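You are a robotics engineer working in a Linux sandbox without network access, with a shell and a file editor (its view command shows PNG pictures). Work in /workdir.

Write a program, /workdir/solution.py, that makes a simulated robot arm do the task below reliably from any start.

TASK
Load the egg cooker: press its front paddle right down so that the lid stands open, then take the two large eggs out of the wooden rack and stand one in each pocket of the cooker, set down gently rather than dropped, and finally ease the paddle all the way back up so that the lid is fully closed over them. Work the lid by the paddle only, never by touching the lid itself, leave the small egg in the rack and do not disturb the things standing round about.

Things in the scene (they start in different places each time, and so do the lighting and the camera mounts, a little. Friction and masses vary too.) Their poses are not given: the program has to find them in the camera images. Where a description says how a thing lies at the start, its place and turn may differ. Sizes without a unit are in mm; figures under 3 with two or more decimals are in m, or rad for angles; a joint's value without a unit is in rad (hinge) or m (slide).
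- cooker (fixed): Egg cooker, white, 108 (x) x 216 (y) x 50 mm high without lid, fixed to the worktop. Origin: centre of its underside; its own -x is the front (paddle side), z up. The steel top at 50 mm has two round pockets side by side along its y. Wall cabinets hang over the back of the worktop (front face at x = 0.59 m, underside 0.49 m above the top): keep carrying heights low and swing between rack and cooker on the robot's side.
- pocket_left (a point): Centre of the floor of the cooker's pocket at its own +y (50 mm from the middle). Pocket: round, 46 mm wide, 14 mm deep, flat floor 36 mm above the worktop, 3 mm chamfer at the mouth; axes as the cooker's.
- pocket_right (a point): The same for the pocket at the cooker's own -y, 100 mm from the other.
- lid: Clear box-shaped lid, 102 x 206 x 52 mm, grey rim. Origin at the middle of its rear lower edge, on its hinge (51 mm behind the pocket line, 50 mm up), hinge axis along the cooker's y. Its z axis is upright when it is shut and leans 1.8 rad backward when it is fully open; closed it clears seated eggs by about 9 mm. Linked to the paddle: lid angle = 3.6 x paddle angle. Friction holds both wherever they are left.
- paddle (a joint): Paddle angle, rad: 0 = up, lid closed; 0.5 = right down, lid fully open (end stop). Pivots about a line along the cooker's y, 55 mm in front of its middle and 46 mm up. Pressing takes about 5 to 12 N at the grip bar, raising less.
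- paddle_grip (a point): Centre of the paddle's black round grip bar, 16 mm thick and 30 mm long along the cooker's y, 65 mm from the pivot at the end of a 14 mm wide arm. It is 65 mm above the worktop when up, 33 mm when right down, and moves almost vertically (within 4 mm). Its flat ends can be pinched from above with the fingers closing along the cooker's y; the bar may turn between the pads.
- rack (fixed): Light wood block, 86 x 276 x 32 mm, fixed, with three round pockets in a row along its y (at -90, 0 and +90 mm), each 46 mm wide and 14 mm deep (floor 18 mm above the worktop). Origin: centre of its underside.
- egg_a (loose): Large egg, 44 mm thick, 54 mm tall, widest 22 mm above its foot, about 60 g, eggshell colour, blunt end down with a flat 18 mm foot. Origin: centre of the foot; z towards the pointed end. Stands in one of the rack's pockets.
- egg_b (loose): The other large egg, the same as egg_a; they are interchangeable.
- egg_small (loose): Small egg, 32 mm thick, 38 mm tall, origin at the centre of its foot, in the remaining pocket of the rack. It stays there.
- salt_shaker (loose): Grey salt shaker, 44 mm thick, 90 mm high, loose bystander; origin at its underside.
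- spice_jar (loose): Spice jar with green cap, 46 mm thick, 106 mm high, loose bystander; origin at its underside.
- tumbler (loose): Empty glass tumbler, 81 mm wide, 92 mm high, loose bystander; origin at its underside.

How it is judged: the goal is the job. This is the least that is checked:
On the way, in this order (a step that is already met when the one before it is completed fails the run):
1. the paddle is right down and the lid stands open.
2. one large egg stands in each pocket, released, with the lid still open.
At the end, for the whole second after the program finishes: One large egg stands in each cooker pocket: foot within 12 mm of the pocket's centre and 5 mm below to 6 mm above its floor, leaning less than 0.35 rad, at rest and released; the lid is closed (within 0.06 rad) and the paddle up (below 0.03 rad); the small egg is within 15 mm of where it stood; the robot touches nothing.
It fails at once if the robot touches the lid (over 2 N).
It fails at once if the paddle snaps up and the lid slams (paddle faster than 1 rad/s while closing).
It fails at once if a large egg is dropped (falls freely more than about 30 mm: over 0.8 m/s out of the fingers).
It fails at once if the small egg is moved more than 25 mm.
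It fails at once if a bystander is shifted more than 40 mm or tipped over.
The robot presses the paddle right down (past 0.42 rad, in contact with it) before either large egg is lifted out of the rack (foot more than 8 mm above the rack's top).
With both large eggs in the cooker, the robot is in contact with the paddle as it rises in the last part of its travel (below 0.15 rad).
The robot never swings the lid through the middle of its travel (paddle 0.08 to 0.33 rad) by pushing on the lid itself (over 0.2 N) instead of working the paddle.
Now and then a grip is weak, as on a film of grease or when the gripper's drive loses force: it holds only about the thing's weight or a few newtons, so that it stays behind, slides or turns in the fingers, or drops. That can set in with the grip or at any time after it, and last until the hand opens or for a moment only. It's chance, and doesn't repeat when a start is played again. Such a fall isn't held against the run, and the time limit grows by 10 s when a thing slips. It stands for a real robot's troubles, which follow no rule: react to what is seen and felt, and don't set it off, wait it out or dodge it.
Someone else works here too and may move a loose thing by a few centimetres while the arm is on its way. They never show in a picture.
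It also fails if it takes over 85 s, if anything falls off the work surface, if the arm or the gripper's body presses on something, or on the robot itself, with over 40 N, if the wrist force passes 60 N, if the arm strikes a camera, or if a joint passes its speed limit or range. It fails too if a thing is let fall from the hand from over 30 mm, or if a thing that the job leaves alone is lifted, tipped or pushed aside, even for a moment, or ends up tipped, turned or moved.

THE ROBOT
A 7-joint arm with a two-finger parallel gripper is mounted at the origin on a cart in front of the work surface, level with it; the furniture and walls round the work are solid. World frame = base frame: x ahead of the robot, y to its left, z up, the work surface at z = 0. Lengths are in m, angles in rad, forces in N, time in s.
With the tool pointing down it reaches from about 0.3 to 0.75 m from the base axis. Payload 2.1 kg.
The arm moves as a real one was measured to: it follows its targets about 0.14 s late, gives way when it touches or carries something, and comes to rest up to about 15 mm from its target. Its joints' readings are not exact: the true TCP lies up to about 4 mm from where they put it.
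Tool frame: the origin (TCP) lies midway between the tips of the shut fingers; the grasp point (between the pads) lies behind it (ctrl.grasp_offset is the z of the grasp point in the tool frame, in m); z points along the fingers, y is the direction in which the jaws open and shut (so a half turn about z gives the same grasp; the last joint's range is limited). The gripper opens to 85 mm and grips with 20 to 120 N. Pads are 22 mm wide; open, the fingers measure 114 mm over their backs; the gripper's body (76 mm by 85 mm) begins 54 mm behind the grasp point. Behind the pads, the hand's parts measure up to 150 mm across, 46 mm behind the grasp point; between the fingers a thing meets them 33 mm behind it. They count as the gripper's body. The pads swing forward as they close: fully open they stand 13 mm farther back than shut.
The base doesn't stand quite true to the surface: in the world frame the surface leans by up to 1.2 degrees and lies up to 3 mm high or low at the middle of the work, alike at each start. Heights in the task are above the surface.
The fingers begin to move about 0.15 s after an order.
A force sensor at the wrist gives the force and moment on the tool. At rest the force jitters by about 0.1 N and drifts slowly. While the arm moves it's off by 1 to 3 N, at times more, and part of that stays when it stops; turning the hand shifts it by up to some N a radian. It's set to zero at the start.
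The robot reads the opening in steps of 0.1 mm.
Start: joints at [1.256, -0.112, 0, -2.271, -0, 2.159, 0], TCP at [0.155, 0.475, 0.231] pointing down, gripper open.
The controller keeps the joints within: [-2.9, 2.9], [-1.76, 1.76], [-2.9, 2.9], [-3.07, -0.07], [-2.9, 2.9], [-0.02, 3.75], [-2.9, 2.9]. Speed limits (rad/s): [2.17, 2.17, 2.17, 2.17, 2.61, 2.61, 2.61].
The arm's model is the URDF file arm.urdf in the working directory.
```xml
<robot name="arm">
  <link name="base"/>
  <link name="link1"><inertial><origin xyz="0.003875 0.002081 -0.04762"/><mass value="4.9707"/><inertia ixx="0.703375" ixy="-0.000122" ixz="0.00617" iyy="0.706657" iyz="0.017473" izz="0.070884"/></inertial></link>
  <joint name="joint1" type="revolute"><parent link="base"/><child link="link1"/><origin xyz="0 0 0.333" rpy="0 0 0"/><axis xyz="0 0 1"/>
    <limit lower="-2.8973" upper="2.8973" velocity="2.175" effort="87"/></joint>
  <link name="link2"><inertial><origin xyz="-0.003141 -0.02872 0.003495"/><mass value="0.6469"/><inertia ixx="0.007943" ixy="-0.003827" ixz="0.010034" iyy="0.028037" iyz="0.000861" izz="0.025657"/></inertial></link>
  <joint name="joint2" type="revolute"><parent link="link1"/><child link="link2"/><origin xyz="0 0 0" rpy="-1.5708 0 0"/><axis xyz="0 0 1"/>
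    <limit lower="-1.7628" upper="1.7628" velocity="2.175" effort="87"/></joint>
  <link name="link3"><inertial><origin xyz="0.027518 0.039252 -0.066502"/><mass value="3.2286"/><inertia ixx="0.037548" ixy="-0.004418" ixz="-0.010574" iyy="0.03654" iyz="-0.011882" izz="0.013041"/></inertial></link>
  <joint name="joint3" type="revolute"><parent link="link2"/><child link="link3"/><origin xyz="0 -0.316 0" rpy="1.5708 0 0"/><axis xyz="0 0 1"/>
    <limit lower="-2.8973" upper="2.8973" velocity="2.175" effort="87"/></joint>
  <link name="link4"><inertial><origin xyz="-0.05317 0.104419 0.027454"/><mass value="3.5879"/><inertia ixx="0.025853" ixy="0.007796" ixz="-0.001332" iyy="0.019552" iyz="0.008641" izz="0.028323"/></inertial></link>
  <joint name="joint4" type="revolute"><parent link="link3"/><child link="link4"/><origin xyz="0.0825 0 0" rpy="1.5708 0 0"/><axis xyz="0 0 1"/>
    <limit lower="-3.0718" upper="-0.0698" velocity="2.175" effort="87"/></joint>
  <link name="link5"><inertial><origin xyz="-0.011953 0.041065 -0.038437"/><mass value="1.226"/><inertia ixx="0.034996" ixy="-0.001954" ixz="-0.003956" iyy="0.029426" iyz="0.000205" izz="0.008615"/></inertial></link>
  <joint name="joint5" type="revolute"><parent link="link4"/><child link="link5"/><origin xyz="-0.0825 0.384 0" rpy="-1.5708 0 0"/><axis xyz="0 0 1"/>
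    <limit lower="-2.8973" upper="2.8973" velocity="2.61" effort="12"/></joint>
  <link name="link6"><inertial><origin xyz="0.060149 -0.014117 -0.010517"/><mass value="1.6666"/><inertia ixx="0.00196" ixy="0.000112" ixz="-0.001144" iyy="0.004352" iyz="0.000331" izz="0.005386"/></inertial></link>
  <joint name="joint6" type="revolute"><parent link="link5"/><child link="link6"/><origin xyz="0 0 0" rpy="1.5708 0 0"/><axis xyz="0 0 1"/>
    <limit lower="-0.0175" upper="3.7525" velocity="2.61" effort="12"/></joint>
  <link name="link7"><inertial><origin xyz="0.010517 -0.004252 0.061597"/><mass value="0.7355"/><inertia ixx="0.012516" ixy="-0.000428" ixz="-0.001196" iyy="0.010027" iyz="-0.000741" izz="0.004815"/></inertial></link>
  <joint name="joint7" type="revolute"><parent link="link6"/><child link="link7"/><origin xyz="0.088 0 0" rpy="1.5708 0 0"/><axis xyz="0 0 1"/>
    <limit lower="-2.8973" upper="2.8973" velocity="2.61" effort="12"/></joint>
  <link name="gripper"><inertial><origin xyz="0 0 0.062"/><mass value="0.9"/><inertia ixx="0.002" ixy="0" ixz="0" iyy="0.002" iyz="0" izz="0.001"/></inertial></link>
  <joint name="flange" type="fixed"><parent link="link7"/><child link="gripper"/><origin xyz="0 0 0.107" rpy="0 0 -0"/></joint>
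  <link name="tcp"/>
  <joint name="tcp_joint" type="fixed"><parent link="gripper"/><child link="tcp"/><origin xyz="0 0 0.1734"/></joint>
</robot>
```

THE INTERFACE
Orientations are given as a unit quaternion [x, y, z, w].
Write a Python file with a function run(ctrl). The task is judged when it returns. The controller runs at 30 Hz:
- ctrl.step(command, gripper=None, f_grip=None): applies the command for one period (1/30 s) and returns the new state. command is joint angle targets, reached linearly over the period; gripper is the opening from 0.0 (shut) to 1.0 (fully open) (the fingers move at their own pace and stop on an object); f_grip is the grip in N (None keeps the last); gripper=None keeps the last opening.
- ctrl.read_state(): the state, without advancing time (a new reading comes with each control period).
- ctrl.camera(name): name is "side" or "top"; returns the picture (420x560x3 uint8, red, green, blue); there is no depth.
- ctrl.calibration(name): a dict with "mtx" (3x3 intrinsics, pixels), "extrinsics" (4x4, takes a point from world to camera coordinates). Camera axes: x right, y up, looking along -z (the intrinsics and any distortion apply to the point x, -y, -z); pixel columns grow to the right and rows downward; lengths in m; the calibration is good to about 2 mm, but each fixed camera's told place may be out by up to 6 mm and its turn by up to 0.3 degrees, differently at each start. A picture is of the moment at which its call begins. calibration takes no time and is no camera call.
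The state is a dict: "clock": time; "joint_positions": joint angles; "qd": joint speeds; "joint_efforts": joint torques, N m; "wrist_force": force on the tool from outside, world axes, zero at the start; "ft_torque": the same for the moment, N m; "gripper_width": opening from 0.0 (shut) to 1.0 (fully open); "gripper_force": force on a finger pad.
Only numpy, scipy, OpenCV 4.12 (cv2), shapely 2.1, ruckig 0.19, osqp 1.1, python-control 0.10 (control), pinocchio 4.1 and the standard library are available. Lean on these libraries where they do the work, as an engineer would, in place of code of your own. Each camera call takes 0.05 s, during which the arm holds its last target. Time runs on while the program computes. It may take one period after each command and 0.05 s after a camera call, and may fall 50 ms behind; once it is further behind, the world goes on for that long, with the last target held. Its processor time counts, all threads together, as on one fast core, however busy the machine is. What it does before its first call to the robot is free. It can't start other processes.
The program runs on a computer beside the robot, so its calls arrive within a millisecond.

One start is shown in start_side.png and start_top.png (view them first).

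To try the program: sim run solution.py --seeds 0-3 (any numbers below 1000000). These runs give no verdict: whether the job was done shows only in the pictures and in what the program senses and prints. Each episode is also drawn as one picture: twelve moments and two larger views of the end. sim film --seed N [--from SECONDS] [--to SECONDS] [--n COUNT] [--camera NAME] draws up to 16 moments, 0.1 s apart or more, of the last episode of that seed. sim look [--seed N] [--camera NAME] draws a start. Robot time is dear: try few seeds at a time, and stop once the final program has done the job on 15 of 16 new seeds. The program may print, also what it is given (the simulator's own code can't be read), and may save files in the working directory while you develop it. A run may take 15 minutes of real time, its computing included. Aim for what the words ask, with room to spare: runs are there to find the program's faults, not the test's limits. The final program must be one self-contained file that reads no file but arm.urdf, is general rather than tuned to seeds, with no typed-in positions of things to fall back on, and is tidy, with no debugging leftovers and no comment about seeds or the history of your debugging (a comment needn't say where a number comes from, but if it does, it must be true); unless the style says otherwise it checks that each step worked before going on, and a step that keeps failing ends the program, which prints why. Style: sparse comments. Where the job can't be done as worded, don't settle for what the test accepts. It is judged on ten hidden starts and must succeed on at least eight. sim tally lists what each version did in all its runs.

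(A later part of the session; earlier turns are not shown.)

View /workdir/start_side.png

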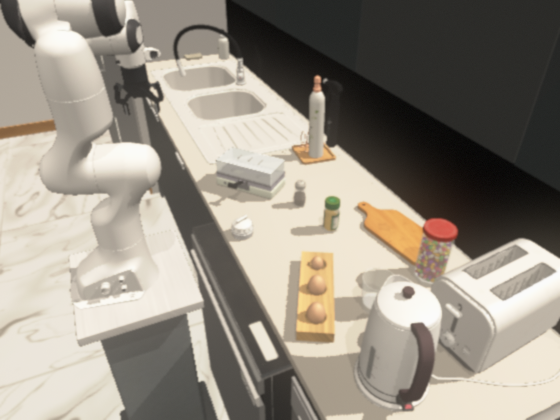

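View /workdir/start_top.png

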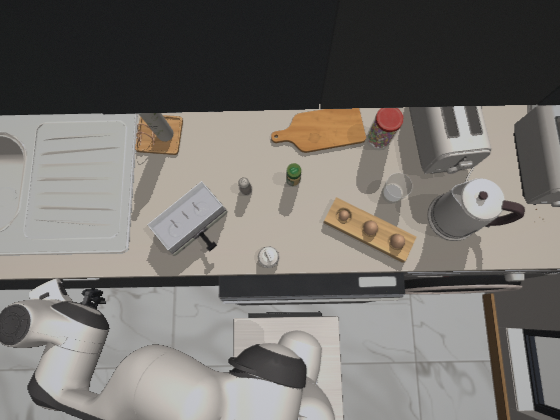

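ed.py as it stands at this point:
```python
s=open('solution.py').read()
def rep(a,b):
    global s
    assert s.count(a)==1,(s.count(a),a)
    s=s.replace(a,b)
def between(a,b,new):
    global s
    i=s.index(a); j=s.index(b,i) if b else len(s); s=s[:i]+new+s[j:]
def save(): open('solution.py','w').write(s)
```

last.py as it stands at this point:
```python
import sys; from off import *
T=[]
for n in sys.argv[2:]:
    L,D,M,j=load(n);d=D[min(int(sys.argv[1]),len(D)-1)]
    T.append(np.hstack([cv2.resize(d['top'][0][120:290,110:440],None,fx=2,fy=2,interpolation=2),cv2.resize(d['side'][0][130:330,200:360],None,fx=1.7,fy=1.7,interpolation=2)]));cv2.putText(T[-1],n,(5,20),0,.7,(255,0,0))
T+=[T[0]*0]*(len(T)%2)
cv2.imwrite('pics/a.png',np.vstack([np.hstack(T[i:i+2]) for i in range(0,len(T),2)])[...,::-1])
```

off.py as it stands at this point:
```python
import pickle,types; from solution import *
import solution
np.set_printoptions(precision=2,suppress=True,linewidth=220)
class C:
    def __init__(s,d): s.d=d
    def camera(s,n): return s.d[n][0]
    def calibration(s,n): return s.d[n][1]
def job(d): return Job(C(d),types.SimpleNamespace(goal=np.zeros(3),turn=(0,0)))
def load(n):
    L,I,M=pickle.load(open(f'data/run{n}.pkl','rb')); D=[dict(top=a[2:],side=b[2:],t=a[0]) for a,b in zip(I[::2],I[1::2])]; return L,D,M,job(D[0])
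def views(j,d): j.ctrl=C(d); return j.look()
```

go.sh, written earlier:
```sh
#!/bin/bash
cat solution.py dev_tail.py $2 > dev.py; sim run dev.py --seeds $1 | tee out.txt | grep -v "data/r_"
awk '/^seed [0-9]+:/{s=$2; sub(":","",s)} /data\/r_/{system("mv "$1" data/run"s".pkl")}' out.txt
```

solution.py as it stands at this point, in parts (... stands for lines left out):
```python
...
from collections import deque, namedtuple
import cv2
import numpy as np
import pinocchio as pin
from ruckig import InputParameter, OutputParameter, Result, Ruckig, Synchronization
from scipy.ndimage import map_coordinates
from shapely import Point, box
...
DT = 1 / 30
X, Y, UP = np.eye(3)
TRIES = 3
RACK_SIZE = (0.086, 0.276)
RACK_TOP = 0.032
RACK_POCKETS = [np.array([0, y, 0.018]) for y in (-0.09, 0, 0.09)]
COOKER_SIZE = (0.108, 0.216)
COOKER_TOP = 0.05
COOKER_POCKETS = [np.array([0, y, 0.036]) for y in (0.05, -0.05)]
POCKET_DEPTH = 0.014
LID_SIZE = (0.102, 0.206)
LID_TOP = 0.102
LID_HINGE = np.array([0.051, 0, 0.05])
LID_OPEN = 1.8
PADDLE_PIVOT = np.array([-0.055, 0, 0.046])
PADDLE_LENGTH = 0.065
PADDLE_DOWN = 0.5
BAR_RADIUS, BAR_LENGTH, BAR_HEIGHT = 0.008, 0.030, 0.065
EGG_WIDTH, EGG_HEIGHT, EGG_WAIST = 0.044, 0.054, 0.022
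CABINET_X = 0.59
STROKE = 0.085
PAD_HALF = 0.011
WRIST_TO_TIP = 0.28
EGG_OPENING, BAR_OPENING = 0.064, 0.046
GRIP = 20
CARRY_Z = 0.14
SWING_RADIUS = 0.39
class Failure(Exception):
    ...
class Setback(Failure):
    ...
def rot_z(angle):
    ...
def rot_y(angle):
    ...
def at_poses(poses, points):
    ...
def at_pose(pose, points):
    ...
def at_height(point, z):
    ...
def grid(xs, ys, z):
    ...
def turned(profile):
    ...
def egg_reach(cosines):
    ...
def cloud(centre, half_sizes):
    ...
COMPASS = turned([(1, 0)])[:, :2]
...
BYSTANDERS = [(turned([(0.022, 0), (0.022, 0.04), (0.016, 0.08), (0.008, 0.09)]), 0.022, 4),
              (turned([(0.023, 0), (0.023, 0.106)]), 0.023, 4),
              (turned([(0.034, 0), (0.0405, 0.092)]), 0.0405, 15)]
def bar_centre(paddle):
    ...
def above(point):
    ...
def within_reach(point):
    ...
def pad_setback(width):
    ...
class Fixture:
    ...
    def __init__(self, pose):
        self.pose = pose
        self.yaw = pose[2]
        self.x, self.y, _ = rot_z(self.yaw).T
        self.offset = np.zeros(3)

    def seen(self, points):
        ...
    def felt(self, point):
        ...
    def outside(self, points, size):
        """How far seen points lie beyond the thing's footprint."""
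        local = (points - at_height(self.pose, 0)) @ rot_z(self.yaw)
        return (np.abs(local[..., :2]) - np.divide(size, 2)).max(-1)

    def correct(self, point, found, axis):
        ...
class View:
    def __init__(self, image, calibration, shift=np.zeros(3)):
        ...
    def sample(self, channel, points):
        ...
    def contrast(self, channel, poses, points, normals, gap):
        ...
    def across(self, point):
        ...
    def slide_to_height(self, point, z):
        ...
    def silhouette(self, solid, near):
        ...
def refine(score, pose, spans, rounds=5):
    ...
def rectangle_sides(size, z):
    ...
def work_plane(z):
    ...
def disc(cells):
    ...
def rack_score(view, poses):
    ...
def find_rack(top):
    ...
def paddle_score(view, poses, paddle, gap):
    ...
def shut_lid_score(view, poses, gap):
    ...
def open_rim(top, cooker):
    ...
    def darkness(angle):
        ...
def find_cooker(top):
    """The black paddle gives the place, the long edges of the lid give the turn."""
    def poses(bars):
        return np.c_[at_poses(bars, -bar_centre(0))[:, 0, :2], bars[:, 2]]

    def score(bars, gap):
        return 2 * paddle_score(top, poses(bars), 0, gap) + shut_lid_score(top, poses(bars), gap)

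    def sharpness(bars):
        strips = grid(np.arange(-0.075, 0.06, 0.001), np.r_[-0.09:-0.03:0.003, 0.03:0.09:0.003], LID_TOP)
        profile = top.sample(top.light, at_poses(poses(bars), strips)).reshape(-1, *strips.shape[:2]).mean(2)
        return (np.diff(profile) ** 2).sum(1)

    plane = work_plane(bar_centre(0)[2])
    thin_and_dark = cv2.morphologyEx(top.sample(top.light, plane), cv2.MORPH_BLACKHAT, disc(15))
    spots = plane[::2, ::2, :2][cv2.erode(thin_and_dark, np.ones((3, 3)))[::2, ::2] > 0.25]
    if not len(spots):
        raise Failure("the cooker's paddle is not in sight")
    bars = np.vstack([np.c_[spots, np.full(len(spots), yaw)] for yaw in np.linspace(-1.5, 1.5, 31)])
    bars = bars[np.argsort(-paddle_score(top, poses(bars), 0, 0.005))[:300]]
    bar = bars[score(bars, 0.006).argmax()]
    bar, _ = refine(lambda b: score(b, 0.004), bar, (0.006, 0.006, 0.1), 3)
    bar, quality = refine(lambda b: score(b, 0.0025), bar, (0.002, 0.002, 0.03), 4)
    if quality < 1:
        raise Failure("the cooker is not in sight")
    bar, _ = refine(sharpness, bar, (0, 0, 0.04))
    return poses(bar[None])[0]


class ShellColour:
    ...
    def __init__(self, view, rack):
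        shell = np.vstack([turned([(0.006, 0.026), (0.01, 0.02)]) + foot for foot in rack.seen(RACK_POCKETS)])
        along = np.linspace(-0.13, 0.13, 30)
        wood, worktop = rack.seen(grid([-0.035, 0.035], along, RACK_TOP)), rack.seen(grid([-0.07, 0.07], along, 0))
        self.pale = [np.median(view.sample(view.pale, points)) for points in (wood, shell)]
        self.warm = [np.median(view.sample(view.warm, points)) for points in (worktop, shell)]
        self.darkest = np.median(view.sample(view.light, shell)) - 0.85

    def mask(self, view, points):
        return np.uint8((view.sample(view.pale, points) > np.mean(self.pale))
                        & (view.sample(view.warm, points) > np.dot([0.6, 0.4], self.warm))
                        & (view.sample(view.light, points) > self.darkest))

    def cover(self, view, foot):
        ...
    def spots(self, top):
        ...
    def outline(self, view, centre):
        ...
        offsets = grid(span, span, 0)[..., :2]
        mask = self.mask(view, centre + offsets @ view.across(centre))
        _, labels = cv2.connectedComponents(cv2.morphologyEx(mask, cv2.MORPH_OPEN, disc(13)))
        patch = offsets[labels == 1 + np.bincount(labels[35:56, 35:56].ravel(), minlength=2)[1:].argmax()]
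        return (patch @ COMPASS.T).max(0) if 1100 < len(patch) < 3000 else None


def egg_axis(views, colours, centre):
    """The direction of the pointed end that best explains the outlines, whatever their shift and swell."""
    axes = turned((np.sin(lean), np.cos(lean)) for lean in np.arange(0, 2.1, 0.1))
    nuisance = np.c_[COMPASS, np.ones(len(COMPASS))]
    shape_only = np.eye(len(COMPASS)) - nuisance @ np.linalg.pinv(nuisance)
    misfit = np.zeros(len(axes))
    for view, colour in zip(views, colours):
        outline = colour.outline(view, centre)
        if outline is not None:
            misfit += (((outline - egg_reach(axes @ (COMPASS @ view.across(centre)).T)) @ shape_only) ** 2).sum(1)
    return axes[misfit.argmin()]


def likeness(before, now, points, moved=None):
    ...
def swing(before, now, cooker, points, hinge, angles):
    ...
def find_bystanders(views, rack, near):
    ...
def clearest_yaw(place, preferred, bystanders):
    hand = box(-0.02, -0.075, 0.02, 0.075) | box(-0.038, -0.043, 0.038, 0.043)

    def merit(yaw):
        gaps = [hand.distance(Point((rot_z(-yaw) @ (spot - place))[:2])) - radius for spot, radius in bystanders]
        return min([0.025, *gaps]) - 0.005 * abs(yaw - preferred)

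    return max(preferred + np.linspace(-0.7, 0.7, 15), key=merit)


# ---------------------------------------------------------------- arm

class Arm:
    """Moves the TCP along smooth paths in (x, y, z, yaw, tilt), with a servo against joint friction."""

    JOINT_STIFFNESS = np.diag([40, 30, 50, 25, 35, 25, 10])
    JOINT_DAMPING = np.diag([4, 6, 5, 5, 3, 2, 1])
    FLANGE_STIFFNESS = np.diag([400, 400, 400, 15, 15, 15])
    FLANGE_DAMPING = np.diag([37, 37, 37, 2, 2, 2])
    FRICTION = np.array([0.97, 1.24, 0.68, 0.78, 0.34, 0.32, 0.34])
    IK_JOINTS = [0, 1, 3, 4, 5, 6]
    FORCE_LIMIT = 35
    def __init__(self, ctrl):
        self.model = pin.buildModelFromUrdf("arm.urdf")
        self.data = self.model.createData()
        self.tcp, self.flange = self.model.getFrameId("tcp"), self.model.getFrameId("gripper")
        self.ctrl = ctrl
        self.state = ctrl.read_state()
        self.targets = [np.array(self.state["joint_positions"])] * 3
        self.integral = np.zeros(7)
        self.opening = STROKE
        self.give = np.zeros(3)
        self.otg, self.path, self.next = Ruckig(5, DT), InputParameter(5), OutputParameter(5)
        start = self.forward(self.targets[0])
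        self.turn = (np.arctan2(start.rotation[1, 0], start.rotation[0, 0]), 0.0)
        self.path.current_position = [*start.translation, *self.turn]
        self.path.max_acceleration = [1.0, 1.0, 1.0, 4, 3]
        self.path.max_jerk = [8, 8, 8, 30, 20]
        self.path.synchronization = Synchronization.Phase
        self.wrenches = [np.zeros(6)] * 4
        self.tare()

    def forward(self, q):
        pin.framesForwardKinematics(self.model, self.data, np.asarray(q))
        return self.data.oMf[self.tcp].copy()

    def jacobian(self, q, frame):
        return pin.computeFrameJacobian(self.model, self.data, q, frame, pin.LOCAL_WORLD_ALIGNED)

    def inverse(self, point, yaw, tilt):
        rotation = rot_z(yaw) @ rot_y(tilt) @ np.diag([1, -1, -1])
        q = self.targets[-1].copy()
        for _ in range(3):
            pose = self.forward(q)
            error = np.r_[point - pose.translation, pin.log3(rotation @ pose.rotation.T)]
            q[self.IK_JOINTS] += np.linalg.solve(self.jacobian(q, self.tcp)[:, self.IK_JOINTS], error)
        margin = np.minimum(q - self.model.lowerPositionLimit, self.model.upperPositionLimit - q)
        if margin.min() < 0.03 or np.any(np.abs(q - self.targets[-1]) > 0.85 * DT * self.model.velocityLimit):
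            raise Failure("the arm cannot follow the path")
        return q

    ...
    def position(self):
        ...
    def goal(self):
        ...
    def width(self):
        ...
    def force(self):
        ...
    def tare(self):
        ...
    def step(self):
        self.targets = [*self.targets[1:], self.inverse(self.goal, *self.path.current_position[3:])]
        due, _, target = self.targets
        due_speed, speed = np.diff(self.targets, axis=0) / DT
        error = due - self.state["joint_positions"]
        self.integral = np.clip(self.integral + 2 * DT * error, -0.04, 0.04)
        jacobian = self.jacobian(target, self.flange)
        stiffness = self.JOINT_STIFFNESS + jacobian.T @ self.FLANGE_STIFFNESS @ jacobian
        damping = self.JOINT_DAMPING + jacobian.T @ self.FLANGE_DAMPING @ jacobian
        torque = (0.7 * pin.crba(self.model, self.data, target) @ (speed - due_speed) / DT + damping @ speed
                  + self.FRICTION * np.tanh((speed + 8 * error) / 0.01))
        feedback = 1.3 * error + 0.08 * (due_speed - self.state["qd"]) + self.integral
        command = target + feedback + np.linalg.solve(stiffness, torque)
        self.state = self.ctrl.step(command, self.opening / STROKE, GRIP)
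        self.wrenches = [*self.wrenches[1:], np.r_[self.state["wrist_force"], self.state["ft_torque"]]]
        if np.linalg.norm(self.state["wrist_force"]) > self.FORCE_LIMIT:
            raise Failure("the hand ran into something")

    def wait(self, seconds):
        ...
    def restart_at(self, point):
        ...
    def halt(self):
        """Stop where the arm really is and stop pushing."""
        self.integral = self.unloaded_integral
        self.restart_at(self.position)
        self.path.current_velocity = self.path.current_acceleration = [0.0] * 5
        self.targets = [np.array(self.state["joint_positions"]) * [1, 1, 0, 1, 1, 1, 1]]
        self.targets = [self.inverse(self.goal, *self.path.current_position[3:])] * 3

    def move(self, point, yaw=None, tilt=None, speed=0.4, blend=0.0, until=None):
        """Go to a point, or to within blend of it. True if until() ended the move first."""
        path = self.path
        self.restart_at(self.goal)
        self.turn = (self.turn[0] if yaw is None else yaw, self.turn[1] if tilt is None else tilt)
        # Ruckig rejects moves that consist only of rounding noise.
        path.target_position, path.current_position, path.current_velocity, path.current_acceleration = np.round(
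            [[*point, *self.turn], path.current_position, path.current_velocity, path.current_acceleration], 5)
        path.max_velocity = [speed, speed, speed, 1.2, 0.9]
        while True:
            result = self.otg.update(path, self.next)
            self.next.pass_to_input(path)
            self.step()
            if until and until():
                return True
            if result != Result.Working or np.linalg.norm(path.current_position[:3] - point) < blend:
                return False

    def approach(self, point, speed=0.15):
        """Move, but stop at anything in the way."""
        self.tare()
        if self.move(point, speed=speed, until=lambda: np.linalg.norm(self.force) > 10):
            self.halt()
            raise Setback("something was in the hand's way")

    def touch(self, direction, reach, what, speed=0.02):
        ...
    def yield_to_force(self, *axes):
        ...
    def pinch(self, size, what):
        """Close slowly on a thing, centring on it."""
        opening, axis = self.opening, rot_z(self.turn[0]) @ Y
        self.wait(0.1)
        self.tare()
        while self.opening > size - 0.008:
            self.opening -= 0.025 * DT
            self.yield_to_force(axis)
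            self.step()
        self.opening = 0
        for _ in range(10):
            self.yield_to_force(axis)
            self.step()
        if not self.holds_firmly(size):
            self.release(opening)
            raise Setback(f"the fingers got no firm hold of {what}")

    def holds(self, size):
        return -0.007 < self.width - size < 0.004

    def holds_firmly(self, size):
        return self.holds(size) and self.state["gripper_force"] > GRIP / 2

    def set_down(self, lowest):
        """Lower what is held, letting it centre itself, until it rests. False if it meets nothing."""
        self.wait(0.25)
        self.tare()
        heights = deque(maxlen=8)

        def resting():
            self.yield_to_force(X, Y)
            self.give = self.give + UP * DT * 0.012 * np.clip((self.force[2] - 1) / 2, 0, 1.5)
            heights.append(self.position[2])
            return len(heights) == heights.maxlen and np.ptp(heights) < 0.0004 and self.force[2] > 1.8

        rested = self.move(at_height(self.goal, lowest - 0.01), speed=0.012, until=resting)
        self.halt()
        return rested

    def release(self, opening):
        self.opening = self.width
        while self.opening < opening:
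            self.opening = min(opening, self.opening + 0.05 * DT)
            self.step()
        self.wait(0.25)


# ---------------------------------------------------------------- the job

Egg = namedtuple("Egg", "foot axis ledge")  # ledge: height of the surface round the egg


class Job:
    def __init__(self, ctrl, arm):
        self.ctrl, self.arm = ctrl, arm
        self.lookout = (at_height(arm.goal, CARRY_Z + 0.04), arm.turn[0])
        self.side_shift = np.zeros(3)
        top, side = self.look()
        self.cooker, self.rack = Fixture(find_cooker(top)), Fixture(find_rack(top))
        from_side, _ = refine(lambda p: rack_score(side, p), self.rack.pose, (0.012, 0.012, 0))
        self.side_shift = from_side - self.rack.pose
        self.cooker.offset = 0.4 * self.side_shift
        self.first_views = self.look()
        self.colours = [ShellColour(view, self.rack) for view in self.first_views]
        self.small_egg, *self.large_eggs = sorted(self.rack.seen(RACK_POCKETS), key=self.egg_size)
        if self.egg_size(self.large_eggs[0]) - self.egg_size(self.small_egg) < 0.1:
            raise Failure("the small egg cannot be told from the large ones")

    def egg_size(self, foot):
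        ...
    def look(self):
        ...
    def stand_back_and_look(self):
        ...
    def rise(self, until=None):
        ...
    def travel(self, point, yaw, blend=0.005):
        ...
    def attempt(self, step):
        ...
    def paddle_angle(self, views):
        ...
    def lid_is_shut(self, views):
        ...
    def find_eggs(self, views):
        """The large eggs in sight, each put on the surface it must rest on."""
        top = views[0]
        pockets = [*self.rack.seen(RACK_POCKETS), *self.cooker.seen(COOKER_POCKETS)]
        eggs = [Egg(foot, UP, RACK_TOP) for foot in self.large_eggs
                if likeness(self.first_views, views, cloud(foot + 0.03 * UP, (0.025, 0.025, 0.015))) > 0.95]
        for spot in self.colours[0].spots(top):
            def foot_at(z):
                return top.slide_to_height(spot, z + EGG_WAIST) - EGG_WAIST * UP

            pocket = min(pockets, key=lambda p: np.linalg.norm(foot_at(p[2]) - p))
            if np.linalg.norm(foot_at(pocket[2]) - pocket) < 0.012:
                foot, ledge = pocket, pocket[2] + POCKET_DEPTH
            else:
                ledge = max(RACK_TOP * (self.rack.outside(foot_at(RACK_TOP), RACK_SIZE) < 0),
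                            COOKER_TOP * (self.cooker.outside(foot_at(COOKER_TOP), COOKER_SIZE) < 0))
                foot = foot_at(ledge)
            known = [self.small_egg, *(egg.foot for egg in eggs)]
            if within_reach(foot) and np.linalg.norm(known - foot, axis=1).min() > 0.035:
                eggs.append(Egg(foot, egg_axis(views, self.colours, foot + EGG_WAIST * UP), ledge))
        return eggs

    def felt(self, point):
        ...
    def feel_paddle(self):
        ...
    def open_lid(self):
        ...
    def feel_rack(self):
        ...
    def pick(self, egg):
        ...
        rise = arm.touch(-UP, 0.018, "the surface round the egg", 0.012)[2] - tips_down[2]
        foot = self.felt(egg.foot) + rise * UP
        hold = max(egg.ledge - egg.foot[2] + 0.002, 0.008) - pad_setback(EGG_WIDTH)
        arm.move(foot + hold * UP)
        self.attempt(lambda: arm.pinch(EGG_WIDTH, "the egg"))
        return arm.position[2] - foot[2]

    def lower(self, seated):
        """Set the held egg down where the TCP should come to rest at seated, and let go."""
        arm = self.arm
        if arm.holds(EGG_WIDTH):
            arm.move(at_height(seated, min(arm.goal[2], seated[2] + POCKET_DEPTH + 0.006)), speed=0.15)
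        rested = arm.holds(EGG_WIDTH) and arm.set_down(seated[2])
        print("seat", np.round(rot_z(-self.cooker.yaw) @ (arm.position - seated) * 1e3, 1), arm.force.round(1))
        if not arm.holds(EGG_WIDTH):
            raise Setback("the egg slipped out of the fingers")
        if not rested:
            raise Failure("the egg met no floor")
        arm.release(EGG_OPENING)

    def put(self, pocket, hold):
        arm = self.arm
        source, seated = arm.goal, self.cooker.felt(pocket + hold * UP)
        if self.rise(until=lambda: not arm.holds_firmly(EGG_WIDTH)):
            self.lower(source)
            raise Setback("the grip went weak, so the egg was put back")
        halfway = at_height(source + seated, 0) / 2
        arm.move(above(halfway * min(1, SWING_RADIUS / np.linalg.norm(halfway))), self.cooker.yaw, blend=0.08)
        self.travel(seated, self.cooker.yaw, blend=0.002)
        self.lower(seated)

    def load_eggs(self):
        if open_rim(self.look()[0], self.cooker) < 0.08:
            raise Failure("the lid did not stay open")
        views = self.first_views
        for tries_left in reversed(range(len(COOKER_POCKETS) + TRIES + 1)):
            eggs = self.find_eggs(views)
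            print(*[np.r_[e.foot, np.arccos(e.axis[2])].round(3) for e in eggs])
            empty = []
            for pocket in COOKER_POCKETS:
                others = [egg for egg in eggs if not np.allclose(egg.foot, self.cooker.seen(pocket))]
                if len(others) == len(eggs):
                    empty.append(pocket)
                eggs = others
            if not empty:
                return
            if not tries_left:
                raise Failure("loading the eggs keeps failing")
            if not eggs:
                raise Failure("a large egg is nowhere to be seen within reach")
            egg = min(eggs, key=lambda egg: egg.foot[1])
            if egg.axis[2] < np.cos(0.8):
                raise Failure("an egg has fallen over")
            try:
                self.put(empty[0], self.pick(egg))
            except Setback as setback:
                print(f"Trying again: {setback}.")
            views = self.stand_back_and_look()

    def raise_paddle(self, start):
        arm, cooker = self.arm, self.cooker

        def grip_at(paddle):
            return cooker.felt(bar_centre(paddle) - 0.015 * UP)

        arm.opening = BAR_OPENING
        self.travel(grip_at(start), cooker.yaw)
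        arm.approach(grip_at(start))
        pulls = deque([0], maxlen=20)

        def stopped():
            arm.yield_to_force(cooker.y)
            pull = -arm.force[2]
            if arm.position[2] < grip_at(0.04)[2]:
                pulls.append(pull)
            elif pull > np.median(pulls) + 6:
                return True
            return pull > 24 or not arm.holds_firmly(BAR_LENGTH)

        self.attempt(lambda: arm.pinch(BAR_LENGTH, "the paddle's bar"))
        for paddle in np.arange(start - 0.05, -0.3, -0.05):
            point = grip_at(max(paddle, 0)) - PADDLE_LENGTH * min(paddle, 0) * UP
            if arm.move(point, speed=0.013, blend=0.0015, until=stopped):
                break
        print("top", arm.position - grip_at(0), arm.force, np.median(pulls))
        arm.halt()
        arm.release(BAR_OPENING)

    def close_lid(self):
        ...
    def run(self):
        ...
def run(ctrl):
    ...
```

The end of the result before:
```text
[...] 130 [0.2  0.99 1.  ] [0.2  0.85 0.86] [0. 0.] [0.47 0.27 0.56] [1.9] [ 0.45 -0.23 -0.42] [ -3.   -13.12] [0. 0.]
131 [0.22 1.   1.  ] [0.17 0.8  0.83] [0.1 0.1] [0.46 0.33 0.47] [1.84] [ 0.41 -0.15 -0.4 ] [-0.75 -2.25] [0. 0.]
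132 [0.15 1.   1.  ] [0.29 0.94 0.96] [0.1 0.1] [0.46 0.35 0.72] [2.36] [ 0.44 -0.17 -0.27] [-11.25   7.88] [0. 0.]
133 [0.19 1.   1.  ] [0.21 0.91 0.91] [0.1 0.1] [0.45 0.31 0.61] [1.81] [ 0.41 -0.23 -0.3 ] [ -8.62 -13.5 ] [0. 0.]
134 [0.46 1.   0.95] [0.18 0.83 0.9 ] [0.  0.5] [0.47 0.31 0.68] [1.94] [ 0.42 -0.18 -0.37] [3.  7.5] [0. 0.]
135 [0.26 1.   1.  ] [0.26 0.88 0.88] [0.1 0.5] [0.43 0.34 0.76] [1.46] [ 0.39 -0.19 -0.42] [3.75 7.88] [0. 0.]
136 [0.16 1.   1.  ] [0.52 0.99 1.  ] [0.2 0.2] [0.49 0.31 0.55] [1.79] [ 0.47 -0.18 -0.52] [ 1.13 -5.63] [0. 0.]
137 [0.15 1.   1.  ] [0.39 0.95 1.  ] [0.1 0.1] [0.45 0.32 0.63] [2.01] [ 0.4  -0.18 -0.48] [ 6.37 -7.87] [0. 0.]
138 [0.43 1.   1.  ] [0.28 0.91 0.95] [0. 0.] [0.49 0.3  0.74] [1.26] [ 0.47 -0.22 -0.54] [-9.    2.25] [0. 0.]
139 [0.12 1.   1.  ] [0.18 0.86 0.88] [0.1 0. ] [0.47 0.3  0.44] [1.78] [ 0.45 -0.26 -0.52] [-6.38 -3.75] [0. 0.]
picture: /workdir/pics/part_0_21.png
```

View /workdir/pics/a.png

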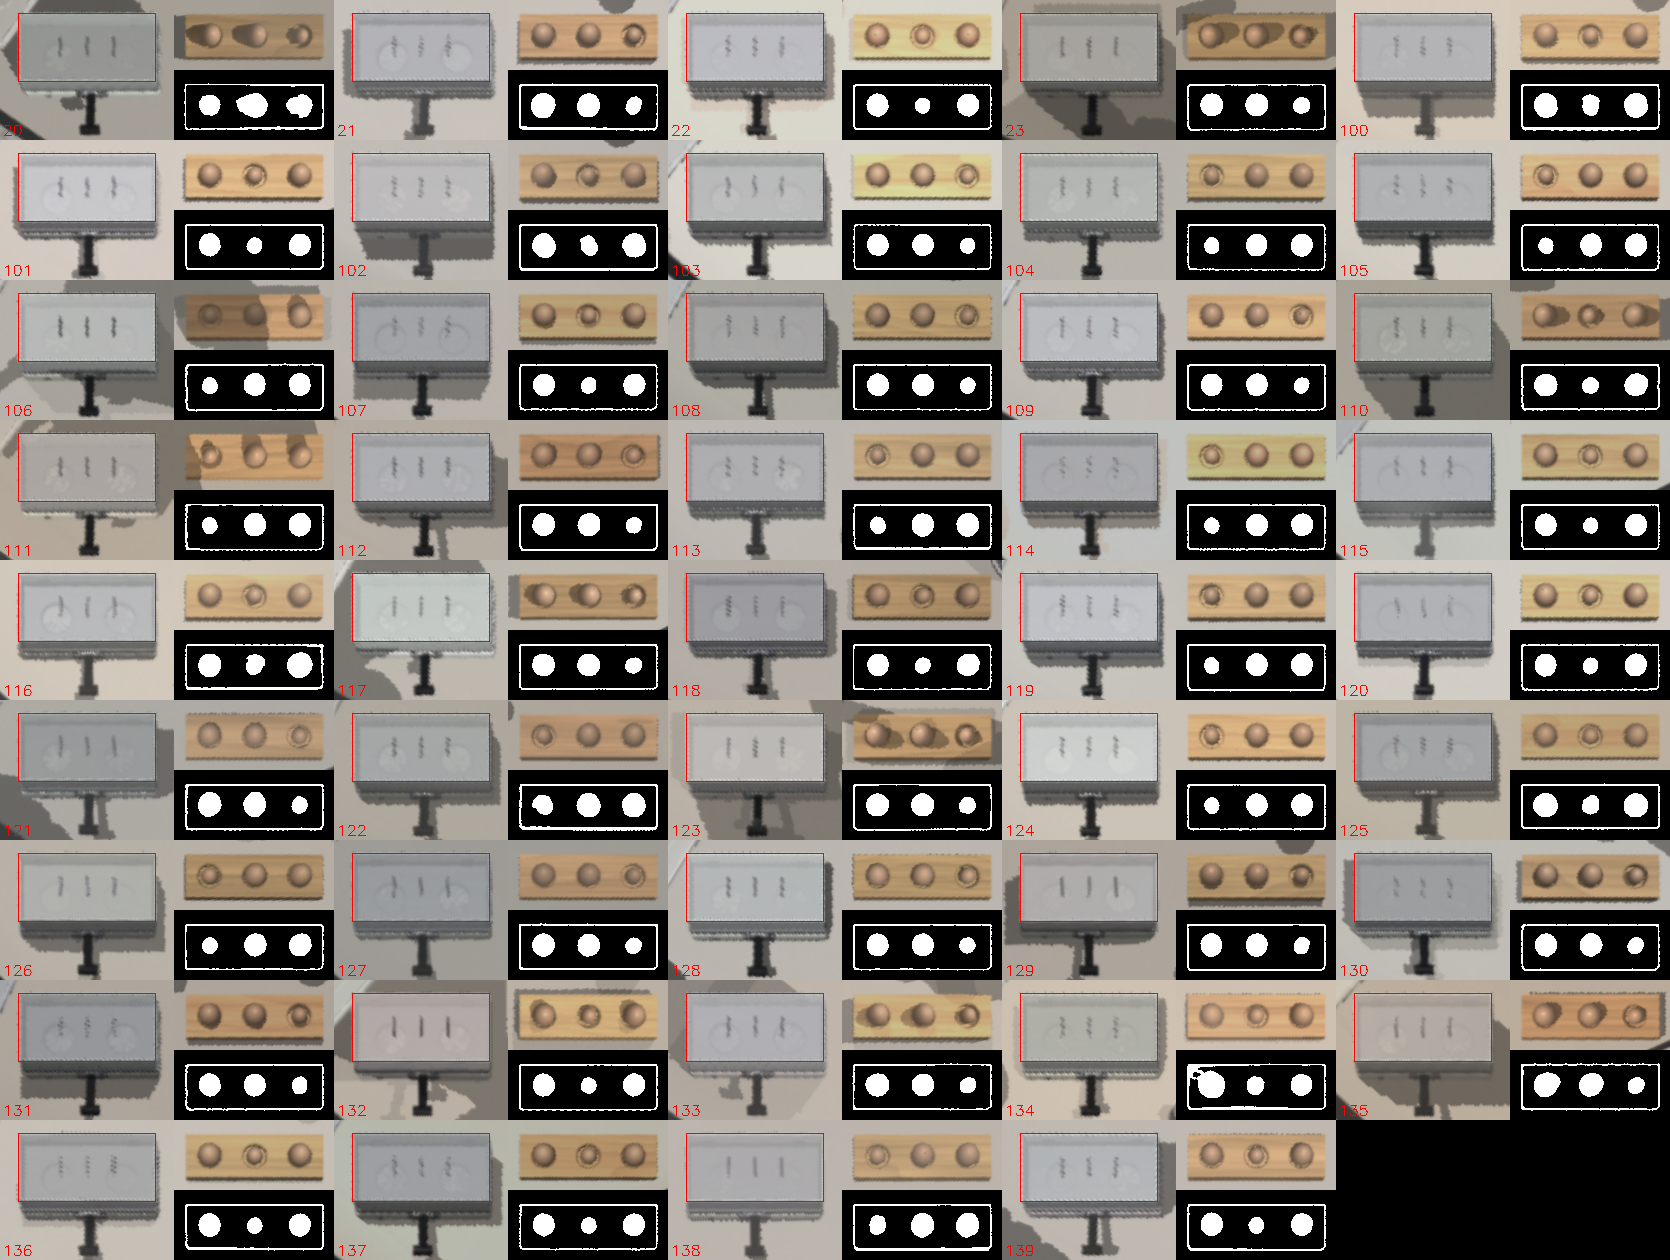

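```bash
cd /workdir; python - <<'E'
from ed import *
rep("        self.darkest = np.median(view.sample(view.light, shell)) - 0.85\n","")
rep('''
                        & (view.sample(view.light, points) > self.darkest))''',")")
rep("quality < 1:","quality < 0.8:")
rep('''        self.opening = 0
        for _ in range(10):
            self.yield_to_force(axis)
            self.step()
''','''        for tick in range(12):
            if tick == 6 and self.holds(size):  # anything thinner is left untouched
                self.opening = 0
            self.yield_to_force(axis)
            self.step()
''')
# no tilt axis
rep("(x, y, z, yaw, tilt)","(x, y, z, yaw)")
rep("Ruckig(5, DT), InputParameter(5), OutputParameter(5)","Ruckig(4, DT), InputParameter(4), OutputParameter(4)")
rep("self.turn = (np.arctan2(start.rotation[1, 0], start.rotation[0, 0]), 0.0)","self.yaw = np.arctan2(start.rotation[1, 0], start.rotation[0, 0])")
rep("[*start.translation, *self.turn]","[*start.translation, self.yaw]")
rep("1.0, 4, 3]","1.0, 4]"); rep("30, 20]","30]"); rep("1.2, 0.9]","1.2]"); rep("[0.0] * 5","[0.0] * 4")
rep('''    def inverse(self, point, yaw, tilt):
        rotation = rot_z(yaw) @ rot_y(tilt) @''','''    def inverse(self):
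        point, rotation = self.goal, rot_z(self.path.current_position[3]) @''')
rep("self.inverse(self.goal, *self.path.current_position[3:])]\n","self.inverse()]\n")
rep('''        self.targets = [np.array(self.state["joint_positions"]) * [1, 1, 0, 1, 1, 1, 1]]
        self.targets = [self.inverse(self.goal, *self.path.current_position[3:])] * 3''',"        self.targets = [self.inverse()] * 3")
rep("yaw=None, tilt=None,","yaw=None,")
rep("self.turn = (self.turn[0] if yaw is None else yaw, self.turn[1] if tilt is None else tilt)","self.yaw = self.yaw if yaw is None else yaw")
rep("[*point, *self.turn]","[*point, self.yaw]"); rep("rot_z(self.turn[0])","rot_z(self.yaw)"); rep("arm.turn[0]","arm.yaw")
between("    def approach","    def touch",'''    def approach(self, point, until=lambda: False):
        """Move, but stop at anything in the way."""
        self.tare()

        def blocked():
            return np.linalg.norm(self.force) > 10

        if self.move(point, speed=0.15, until=lambda: blocked() or until()):
            self.halt()
            if blocked():
                raise Setback("something was in the hand's way")

''')
between("    def set_down","# ------",'''    def set_down(self, point, size):
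        """Lower what is held, letting it centre itself, until it rests near the point or is lost."""
        heights = deque(maxlen=8)

        def lost():
            return not self.holds(size)

        def resting():
            self.yield_to_force(X, Y)
            self.give = self.give + UP * DT * 0.012 * np.clip((self.force[2] - 1) / 2, 0, 1.5)
            heights.append(self.position[2])
            return len(heights) == heights.maxlen and np.ptp(heights) < 0.0004 and self.force[2] > 1.8

        self.approach(point + 0.02 * UP, until=lost)
        self.wait(0.25)
        self.tare()
        stopped = self.move(point - 0.01 * UP, speed=0.012, until=lambda: lost() or resting())
        self.halt()
        if not stopped:
            raise Failure("there was no floor to set the egg on")


''')
between("    def lower(self","    def put(",'''    def lower(self, seated):
        arm = self.arm
        arm.set_down(seated, EGG_WIDTH)
        print("seat", np.round(rot_z(-self.cooker.yaw) @ (arm.position - seated) * 1e3, 1), arm.force.round(1))
        if not arm.holds(EGG_WIDTH):
            raise Setback("the egg slipped out of the fingers")
        arm.release(EGG_OPENING)

''')
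rep('''            self.lower(source)
''','''            arm.move(arm.goal + 0.01 * UP)
            self.lower(source)
''')
between("    def load_eggs","    def raise_paddle",'''    def load_eggs(self):
        if open_rim(self.look()[0], self.cooker) < 0.06:
            raise Failure("the lid did not stay open")
        views = self.first_views
        for tries_left in reversed(range(len(COOKER_POCKETS) + TRIES + 1)):
            eggs = self.find_eggs(views)
            print(*[np.r_[e.foot, e.lean].round(3) for e in eggs])
            if any(egg.lean > 0.9 for egg in eggs):
                raise Failure("an egg has fallen over and cannot be stood up again")
            pockets = self.cooker.seen(COOKER_POCKETS)
            empty = [pocket for pocket in pockets if not any(np.allclose(egg.foot, pocket) for egg in eggs)]
            waiting = [egg for egg in eggs if not any(np.allclose(egg.foot, pocket) for pocket in pockets)]
            if not empty:
                return
            if not waiting:
                raise Failure("a large egg is nowhere to be seen within reach")
            if not tries_left:
                raise Failure("loading the eggs keeps failing")
            try:
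                self.put(empty[0], self.pick(min(waiting, key=lambda egg: egg.foot[1])))
            except Setback as setback:
                if self.arm.holds_firmly(EGG_WIDTH):
                    raise
                print(f"Trying again: {setback}.")
                self.arm.opening = EGG_OPENING
            views = self.stand_back_and_look()

''')
rep("self.cooker.felt(pocket + hold * UP)","self.felt(pocket + hold * UP)")
rep('"foot axis ledge"','"foot lean ledge"'); rep("Egg(foot, UP, RACK_TOP)","Egg(foot, 0, RACK_TOP)")
rep("Egg(foot, egg_axis(","Egg(foot, egg_lean("); rep("def egg_axis","def egg_lean"); rep("The direction of the pointed end that best explains the outlines","The lean that best explains an egg's outlines")
rep("return axes[misfit.argmin()]","return np.arccos(axes[misfit.argmin(), 2])")
save()
E
echo 0.3 0.45 -1.5 > delays.txt; rm -f data/lock*; ./go.sh 6,9,23 inject.py | grep -v drawn;  ./go.sh 20,106 | grep -v drawn; python last.py -2 6 9 23 20 106
```

View /workdir/pics/a.png

```text
seed 6: stopped at 0.00 s: the program stopped with an error, or used up its computing time (0.0 s)
  peaks (forces smoothed over 0.04 s; joint_speed as a share of its limit): {'wrist_N': 0.0, 'joint_speed': 0.0}
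  printed:
    Traceback (most recent call last):
      File "/workdir/dev.py", line 872, in run
        mode=next(k for k in range(99) if not os.path.exists(f'data/lock{k}') and not open(f'data/lock{k}','x').close())
      File "/workdir/dev.py", line 872, in <genexpr>
        mode=next(k for k in range(99) if not os.path.exists(f'data/lock{k}') and not open(f'data/lock{k}','x').close())
                                                                                      ~~~~^^^^^^^^^^^^^^^^^^^^^
    FileExistsError: [Errno 17] File exists: 'data/lock0'
seed 9: ran (35.28 s, 0.51 s of it while the program computed)
  peaks (forces smoothed over 0.04 s; joint_speed as a share of its limit): {'wrist_N': 13.35, 'joint_speed': 0.63}
  printed:
    inject 0.45
    [ 0.43  -0.058  0.018  0.   ] [ 0.405 -0.144  0.018  0.   ]
    seat [-0.  -0.1 70. ] [ 0.  -0.  -0.4]
    Trying again: the egg slipped out of the fingers.
    [ 0.43  -0.058  0.018  0.   ] [ 0.405 -0.144  0.018  0.   ]
    seat [ 0.5 -0.3  1. ] [-0.3 -0.4  2.6]
    Traceback (most recent call last):
      File "/workdir/dev.py", line 862, in run
        try: _run(C())
             ~~~~^^^^^
      File "/workdir/dev.py", line 838, in run
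        Job(ctrl, arm).run()
        ~~~~~~~~~~~~~~~~~~^^
      File "/workdir/dev.py", line 831, in run
        self.load_eggs()
        ~~~~~~~~~~~~~~^^
      File "/workdir/dev.py", line 779, in load_eggs
        self.put(empty[0], self.pick(min(waiting, key=lambda egg: egg.foot[1])))
        ~~~~~~~~^^^^^^^^^^^^^^^^^^^^^^^^^^^^^^^^^^^^^^^^^^^^^^^^^^^^^^^^^^^^^^^^
      File "/workdir/dev.py", line 758, in put
        self.lower(seated)
        ~~~~~~~~~~^^^^^^^^
      File "/workdir/dev.py", line 746, in lower
        arm.release(EGG_OPENING)
        ^^^^^^^^^^^
    AttributeError: 'Arm' object has no attribute 'release'
    
seed 23: ran (21.35 s, 0.35 s of it while the program computed)
  peaks (forces smoothed over 0.04 s; joint_speed as a share of its limit): {'wrist_N': 15.17, 'joint_speed': 0.53}
  printed:
    inject 0.3
    [ 0.459 -0.101  0.018  0.   ] [ 0.413 -0.179  0.018  0.   ]
    Stopped: the hand ran into something.
3 run
seed 20: ran (25.67 s, 0.34 s of it while the program computed)
  peaks (forces smoothed over 0.04 s; joint_speed as a share of its limit): {'wrist_N': 13.0, 'joint_speed': 0.57}
  printed:
    [ 0.413 -0.115  0.018  0.   ] [ 0.39  -0.202  0.018  0.   ]
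    seat [ 0.6 -0.2  0.8] [-0.4 -0.7  3.6]
    Traceback (most recent call last):
      File "/workdir/dev.py", line 862, in run
        try: _run(C())
             ~~~~^^^^^
      File "/workdir/dev.py", line 838, in run
        Job(ctrl, arm).run()
        ~~~~~~~~~~~~~~~~~~^^
      File "/workdir/dev.py", line 831, in run
        self.load_eggs()
        ~~~~~~~~~~~~~~^^
      File "/workdir/dev.py", line 779, in load_eggs
        self.put(empty[0], self.pick(min(waiting, key=lambda egg: egg.foot[1])))
        ~~~~~~~~^^^^^^^^^^^^^^^^^^^^^^^^^^^^^^^^^^^^^^^^^^^^^^^^^^^^^^^^^^^^^^^^
      File "/workdir/dev.py", line 758, in put
        self.lower(seated)
        ~~~~~~~~~~^^^^^^^^
      File "/workdir/dev.py", line 746, in lower
        arm.release(EGG_OPENING)
        ^^^^^^^^^^^
    AttributeError: 'Arm' object has no attribute 'release'
    
seed 106: ran (26.03 s, 0.37 s of it while the program computed)
  peaks (forces smoothed over 0.04 s; joint_speed as a share of its limit): {'wrist_N': 12.88, 'joint_speed': 0.57}
  printed:
    [ 0.391 -0.289  0.018  0.   ] [ 0.438 -0.212  0.018  0.   ]
    seat [ 0.6 -0.3  0.8] [-0.5 -0.7  2.2]
    Traceback (most recent call last):
      File "/workdir/dev.py", line 862, in run
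        try: _run(C())
             ~~~~^^^^^
      File "/workdir/dev.py", line 838, in run
        Job(ctrl, arm).run()
        ~~~~~~~~~~~~~~~~~~^^
      File "/workdir/dev.py", line 831, in run
        self.load_eggs()
        ~~~~~~~~~~~~~~^^
      File "/workdir/dev.py", line 779, in load_eggs
        self.put(empty[0], self.pick(min(waiting, key=lambda egg: egg.foot[1])))
        ~~~~~~~~^^^^^^^^^^^^^^^^^^^^^^^^^^^^^^^^^^^^^^^^^^^^^^^^^^^^^^^^^^^^^^^^
      File "/workdir/dev.py", line 758, in put
        self.lower(seated)
        ~~~~~~~~~~^^^^^^^^
      File "/workdir/dev.py", line 746, in lower
        arm.release(EGG_OPENING)
        ^^^^^^^^^^^
    AttributeError: 'Arm' object has no attribute 'release'
    
2 run
Traceback (most recent call last):
  File "/workdir/last.py", line 4, in <module>
    L,D,M,j=load(n);d=D[min(int(sys.argv[1]),len(D)-1)]
            ~~~~^^^
  File "/workdir/off.py", line 10, in load
    L,I,M=pickle.load(open(f'data/run{n}.pkl','rb')); D=[dict(top=a[2:],side=b[2:],t=a[0]) for a,b in zip(I[::2],I[1::2])]; return L,D,M,job(D[0])
                                                                                                                                         ~~~^^^^^^
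  File "/workdir/off.py", line 8, in job
    def job(d): return Job(C(d),types.SimpleNamespace(goal=np.zeros(3),turn=(0,0)))
                       ~~~^^^^^^^^^^^^^^^^^^^^^^^^^^^^^^^^^^^^^^^^^^^^^^^^^^^^^^^^^
  File "/workdir/solution.py", line 597, in __init__
    self.lookout = (at_height(arm.goal, CARRY_Z + 0.04), arm.yaw)
                                                         ^^^^^^^
AttributeError: 'types.SimpleNamespace' object has no attribute 'yaw'
```

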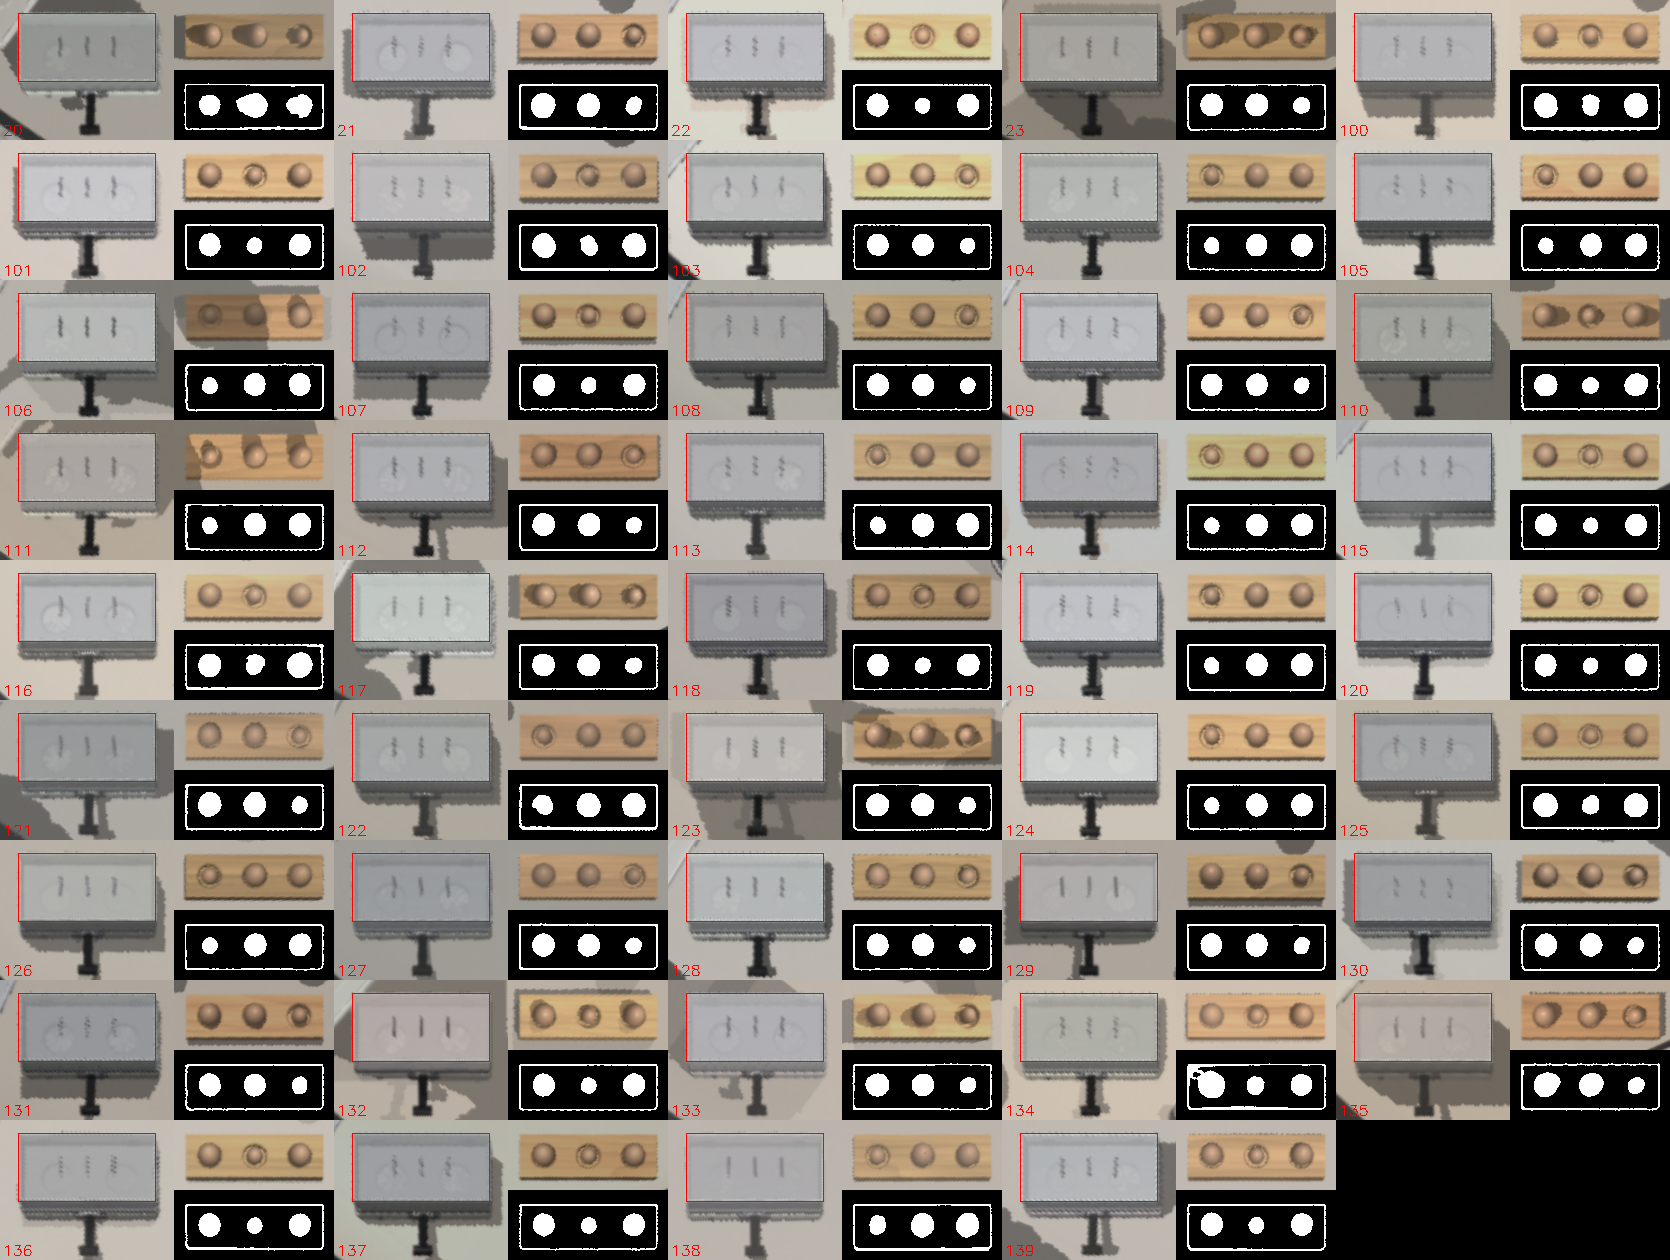

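```bash
cd /workdir; sed -i 's/turn=(0,0)/yaw=0/' off.py; python - <<'E'
from ed import *
rep('''    def holds(self''','''    def release(self, opening):
        self.opening = self.width
        while self.opening < opening:
            self.opening = min(opening, self.opening + 0.05 * DT)
            self.step()
        self.wait(0.25)

    def holds(self''')
save()
from off import *
L,D,M,j=load(23)
for l in L[-42:]: print('%.2f'%l['clock'],l['p']*1e3,l['ref'][2].round(4),l['wrist_force'],'%.1f %.1f %.1f'%(l['gripper_width']*85,l['op']*1e3,l['gripper_force']))
E
```

```text
18.65 [ 411.02 -175.67   31.94] 0.0313 [-1.12  0.41  5.32] 42.2 35.7 19.6
18.68 [ 411.03 -175.67   31.95] 0.0313 [-1.28  0.19  5.24] 42.2 35.7 19.6
18.72 [ 411.03 -175.66   31.94] 0.0313 [-1.25  0.42  5.1 ] 42.2 0.0 19.6
18.75 [ 411.02 -175.67   31.94] 0.0313 [-1.17  0.66  5.29] 42.2 0.0 19.6
18.78 [ 411.03 -175.66   31.94] 0.0313 [-1.18  0.41  5.32] 42.2 0.0 19.6
18.82 [ 411.02 -175.66   31.94] 0.0313 [-1.26  0.45  5.23] 42.2 0.0 19.6
18.85 [ 411.03 -175.67   31.95] 0.0313 [-1.29  0.29  5.09] 42.2 0.0 19.6
18.88 [ 411.02 -175.66   31.94] 0.0313 [-1.04  0.32  5.3 ] 42.2 0.0 19.6
18.92 [ 411.02 -175.66   31.94] 0.0314 [-1.11  0.34  5.3 ] 42.2 0.0 19.6
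18.95 [ 411.02 -175.67   31.94] 0.0317 [-1.22  0.39  5.09] 42.2 0.0 19.6
18.98 [ 411.06 -175.67   32.1 ] 0.0326 [-0.57 -0.36  0.72] 42.2 0.0 20.2
19.02 [ 410.87 -175.6    32.43] 0.0345 [-0.7  -0.84 -1.51] 42.2 0.0 20.4
19.05 [ 410.59 -175.48   33.24] 0.0374 [-1.05 -0.66 -1.99] 42.2 0.0 20.4
19.08 [ 410.38 -175.38   34.99] 0.0414 [-0.27 -1.46 -3.12] 42.2 0.0 20.4
19.12 [ 410.29 -175.35   38.02] 0.0466 [ 0.88 -2.39 -2.87] 42.2 0.0 20.4
19.15 [ 410.24 -175.32   42.49] 0.0528 [ 0.01 -3.14 -2.28] 42.2 0.0 20.4
19.18 [ 410.21 -175.31   48.47] 0.06 [-1.39 -1.3  -1.42] 43.6 0.0 0.0
19.22 [ 410.26 -175.32   55.93] 0.0679 [-0.44 -1.41 -1.06] 45.8 0.0 0.0
19.25 [ 410.38 -175.37   64.64] 0.0761 [ 1.43 -0.76 -0.41] 45.9 0.0 0.0
19.28 [ 410.57 -175.43   74.2 ] 0.0844 [-0.48 -1.22 -0.18] 46.0 0.0 0.0
19.32 [ 410.82 -175.54   84.11] 0.0925 [-0.41 -2.13  0.17] 46.0 0.0 0.0
19.35 [ 411.08 -175.64   93.8 ] 0.1001 [-1.15 -1.55  0.11] 46.0 0.0 0.0
19.38 [ 411.2  -175.69  102.73] 0.1068 [ 0.84  0.68 -0.43] 44.6 0.0 0.0
19.42 [ 411.06 -175.63  110.43] 0.1125 [-0.33 -0.19  2.53] 40.2 0.0 0.0
19.45 [ 410.69 -175.47  116.59] 0.1171 [-0.16 -0.5   2.4 ] 35.2 0.0 0.0
19.48 [ 410.25 -175.28  121.14] 0.1206 [-0.27 -1.18  2.8 ] 30.3 0.0 0.0
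19.52 [ 409.85 -175.11  124.14] 0.1229 [-0.25 -0.49  2.29] 25.4 0.0 0.0
19.55 [ 409.57 -174.99  125.76] 0.1242 [-0.72 -0.54  1.95] 20.3 0.0 0.0
19.58 [ 409.51 -174.96  126.11] 0.1243 [-0.09 -0.9   1.03] 15.4 0.0 0.0
19.62 [ 409.41 -174.92  125.37] 0.1234 [-0.01 -0.94  1.85] 10.3 0.0 0.0
19.65 [ 409.34 -174.89  123.81] 0.1213 [-0.45 -0.84  1.64] 5.4 0.0 0.0
19.68 [ 409.52 -174.96  121.52] 0.1181 [-0.79 -0.46  1.53] 0.9 0.0 0.0
19.72 [ 409.96 -175.15  118.42] 0.1138 [-1.8  -0.75  1.57] 0.1 0.0 0.0
19.75 [ 410.36 -175.33  114.31] 0.1087 [-1.52 -0.38  0.74] 0.0 0.0 0.0
19.78 [ 410.5  -175.38  109.14] 0.103 [-0.96 -0.91  1.37] 0.0 0.0 0.0
19.82 [ 410.4  -175.35  103.13] 0.097 [-1.66 -2.03  1.17] 0.0 0.0 0.0
19.85 [ 410.23 -175.28   96.63] 0.091 [-3.07 -1.84 -0.07] 0.0 0.0 0.0
19.88 [ 410.09 -175.23   90.02] 0.0854 [0.1  0.57 0.2 ] 0.0 0.0 0.0
19.92 [ 410.04 -175.21   83.7 ] 0.0804 [-0.83  0.2   1.06] 0.0 0.0 0.0
19.95 [ 410.08 -175.23   78.01] 0.0763 [-0.04 -0.6  -1.  ] 0.0 0.0 0.0
19.98 [ 410.16 -175.27   73.27] 0.0733 [ 0.72 -0.69 -0.79] 0.0 0.0 0.0
20.02 [ 410.6  -175.45   70.03] 0.0714 [-8.28  2.92 43.37] -0.0 0.0 28.6
```

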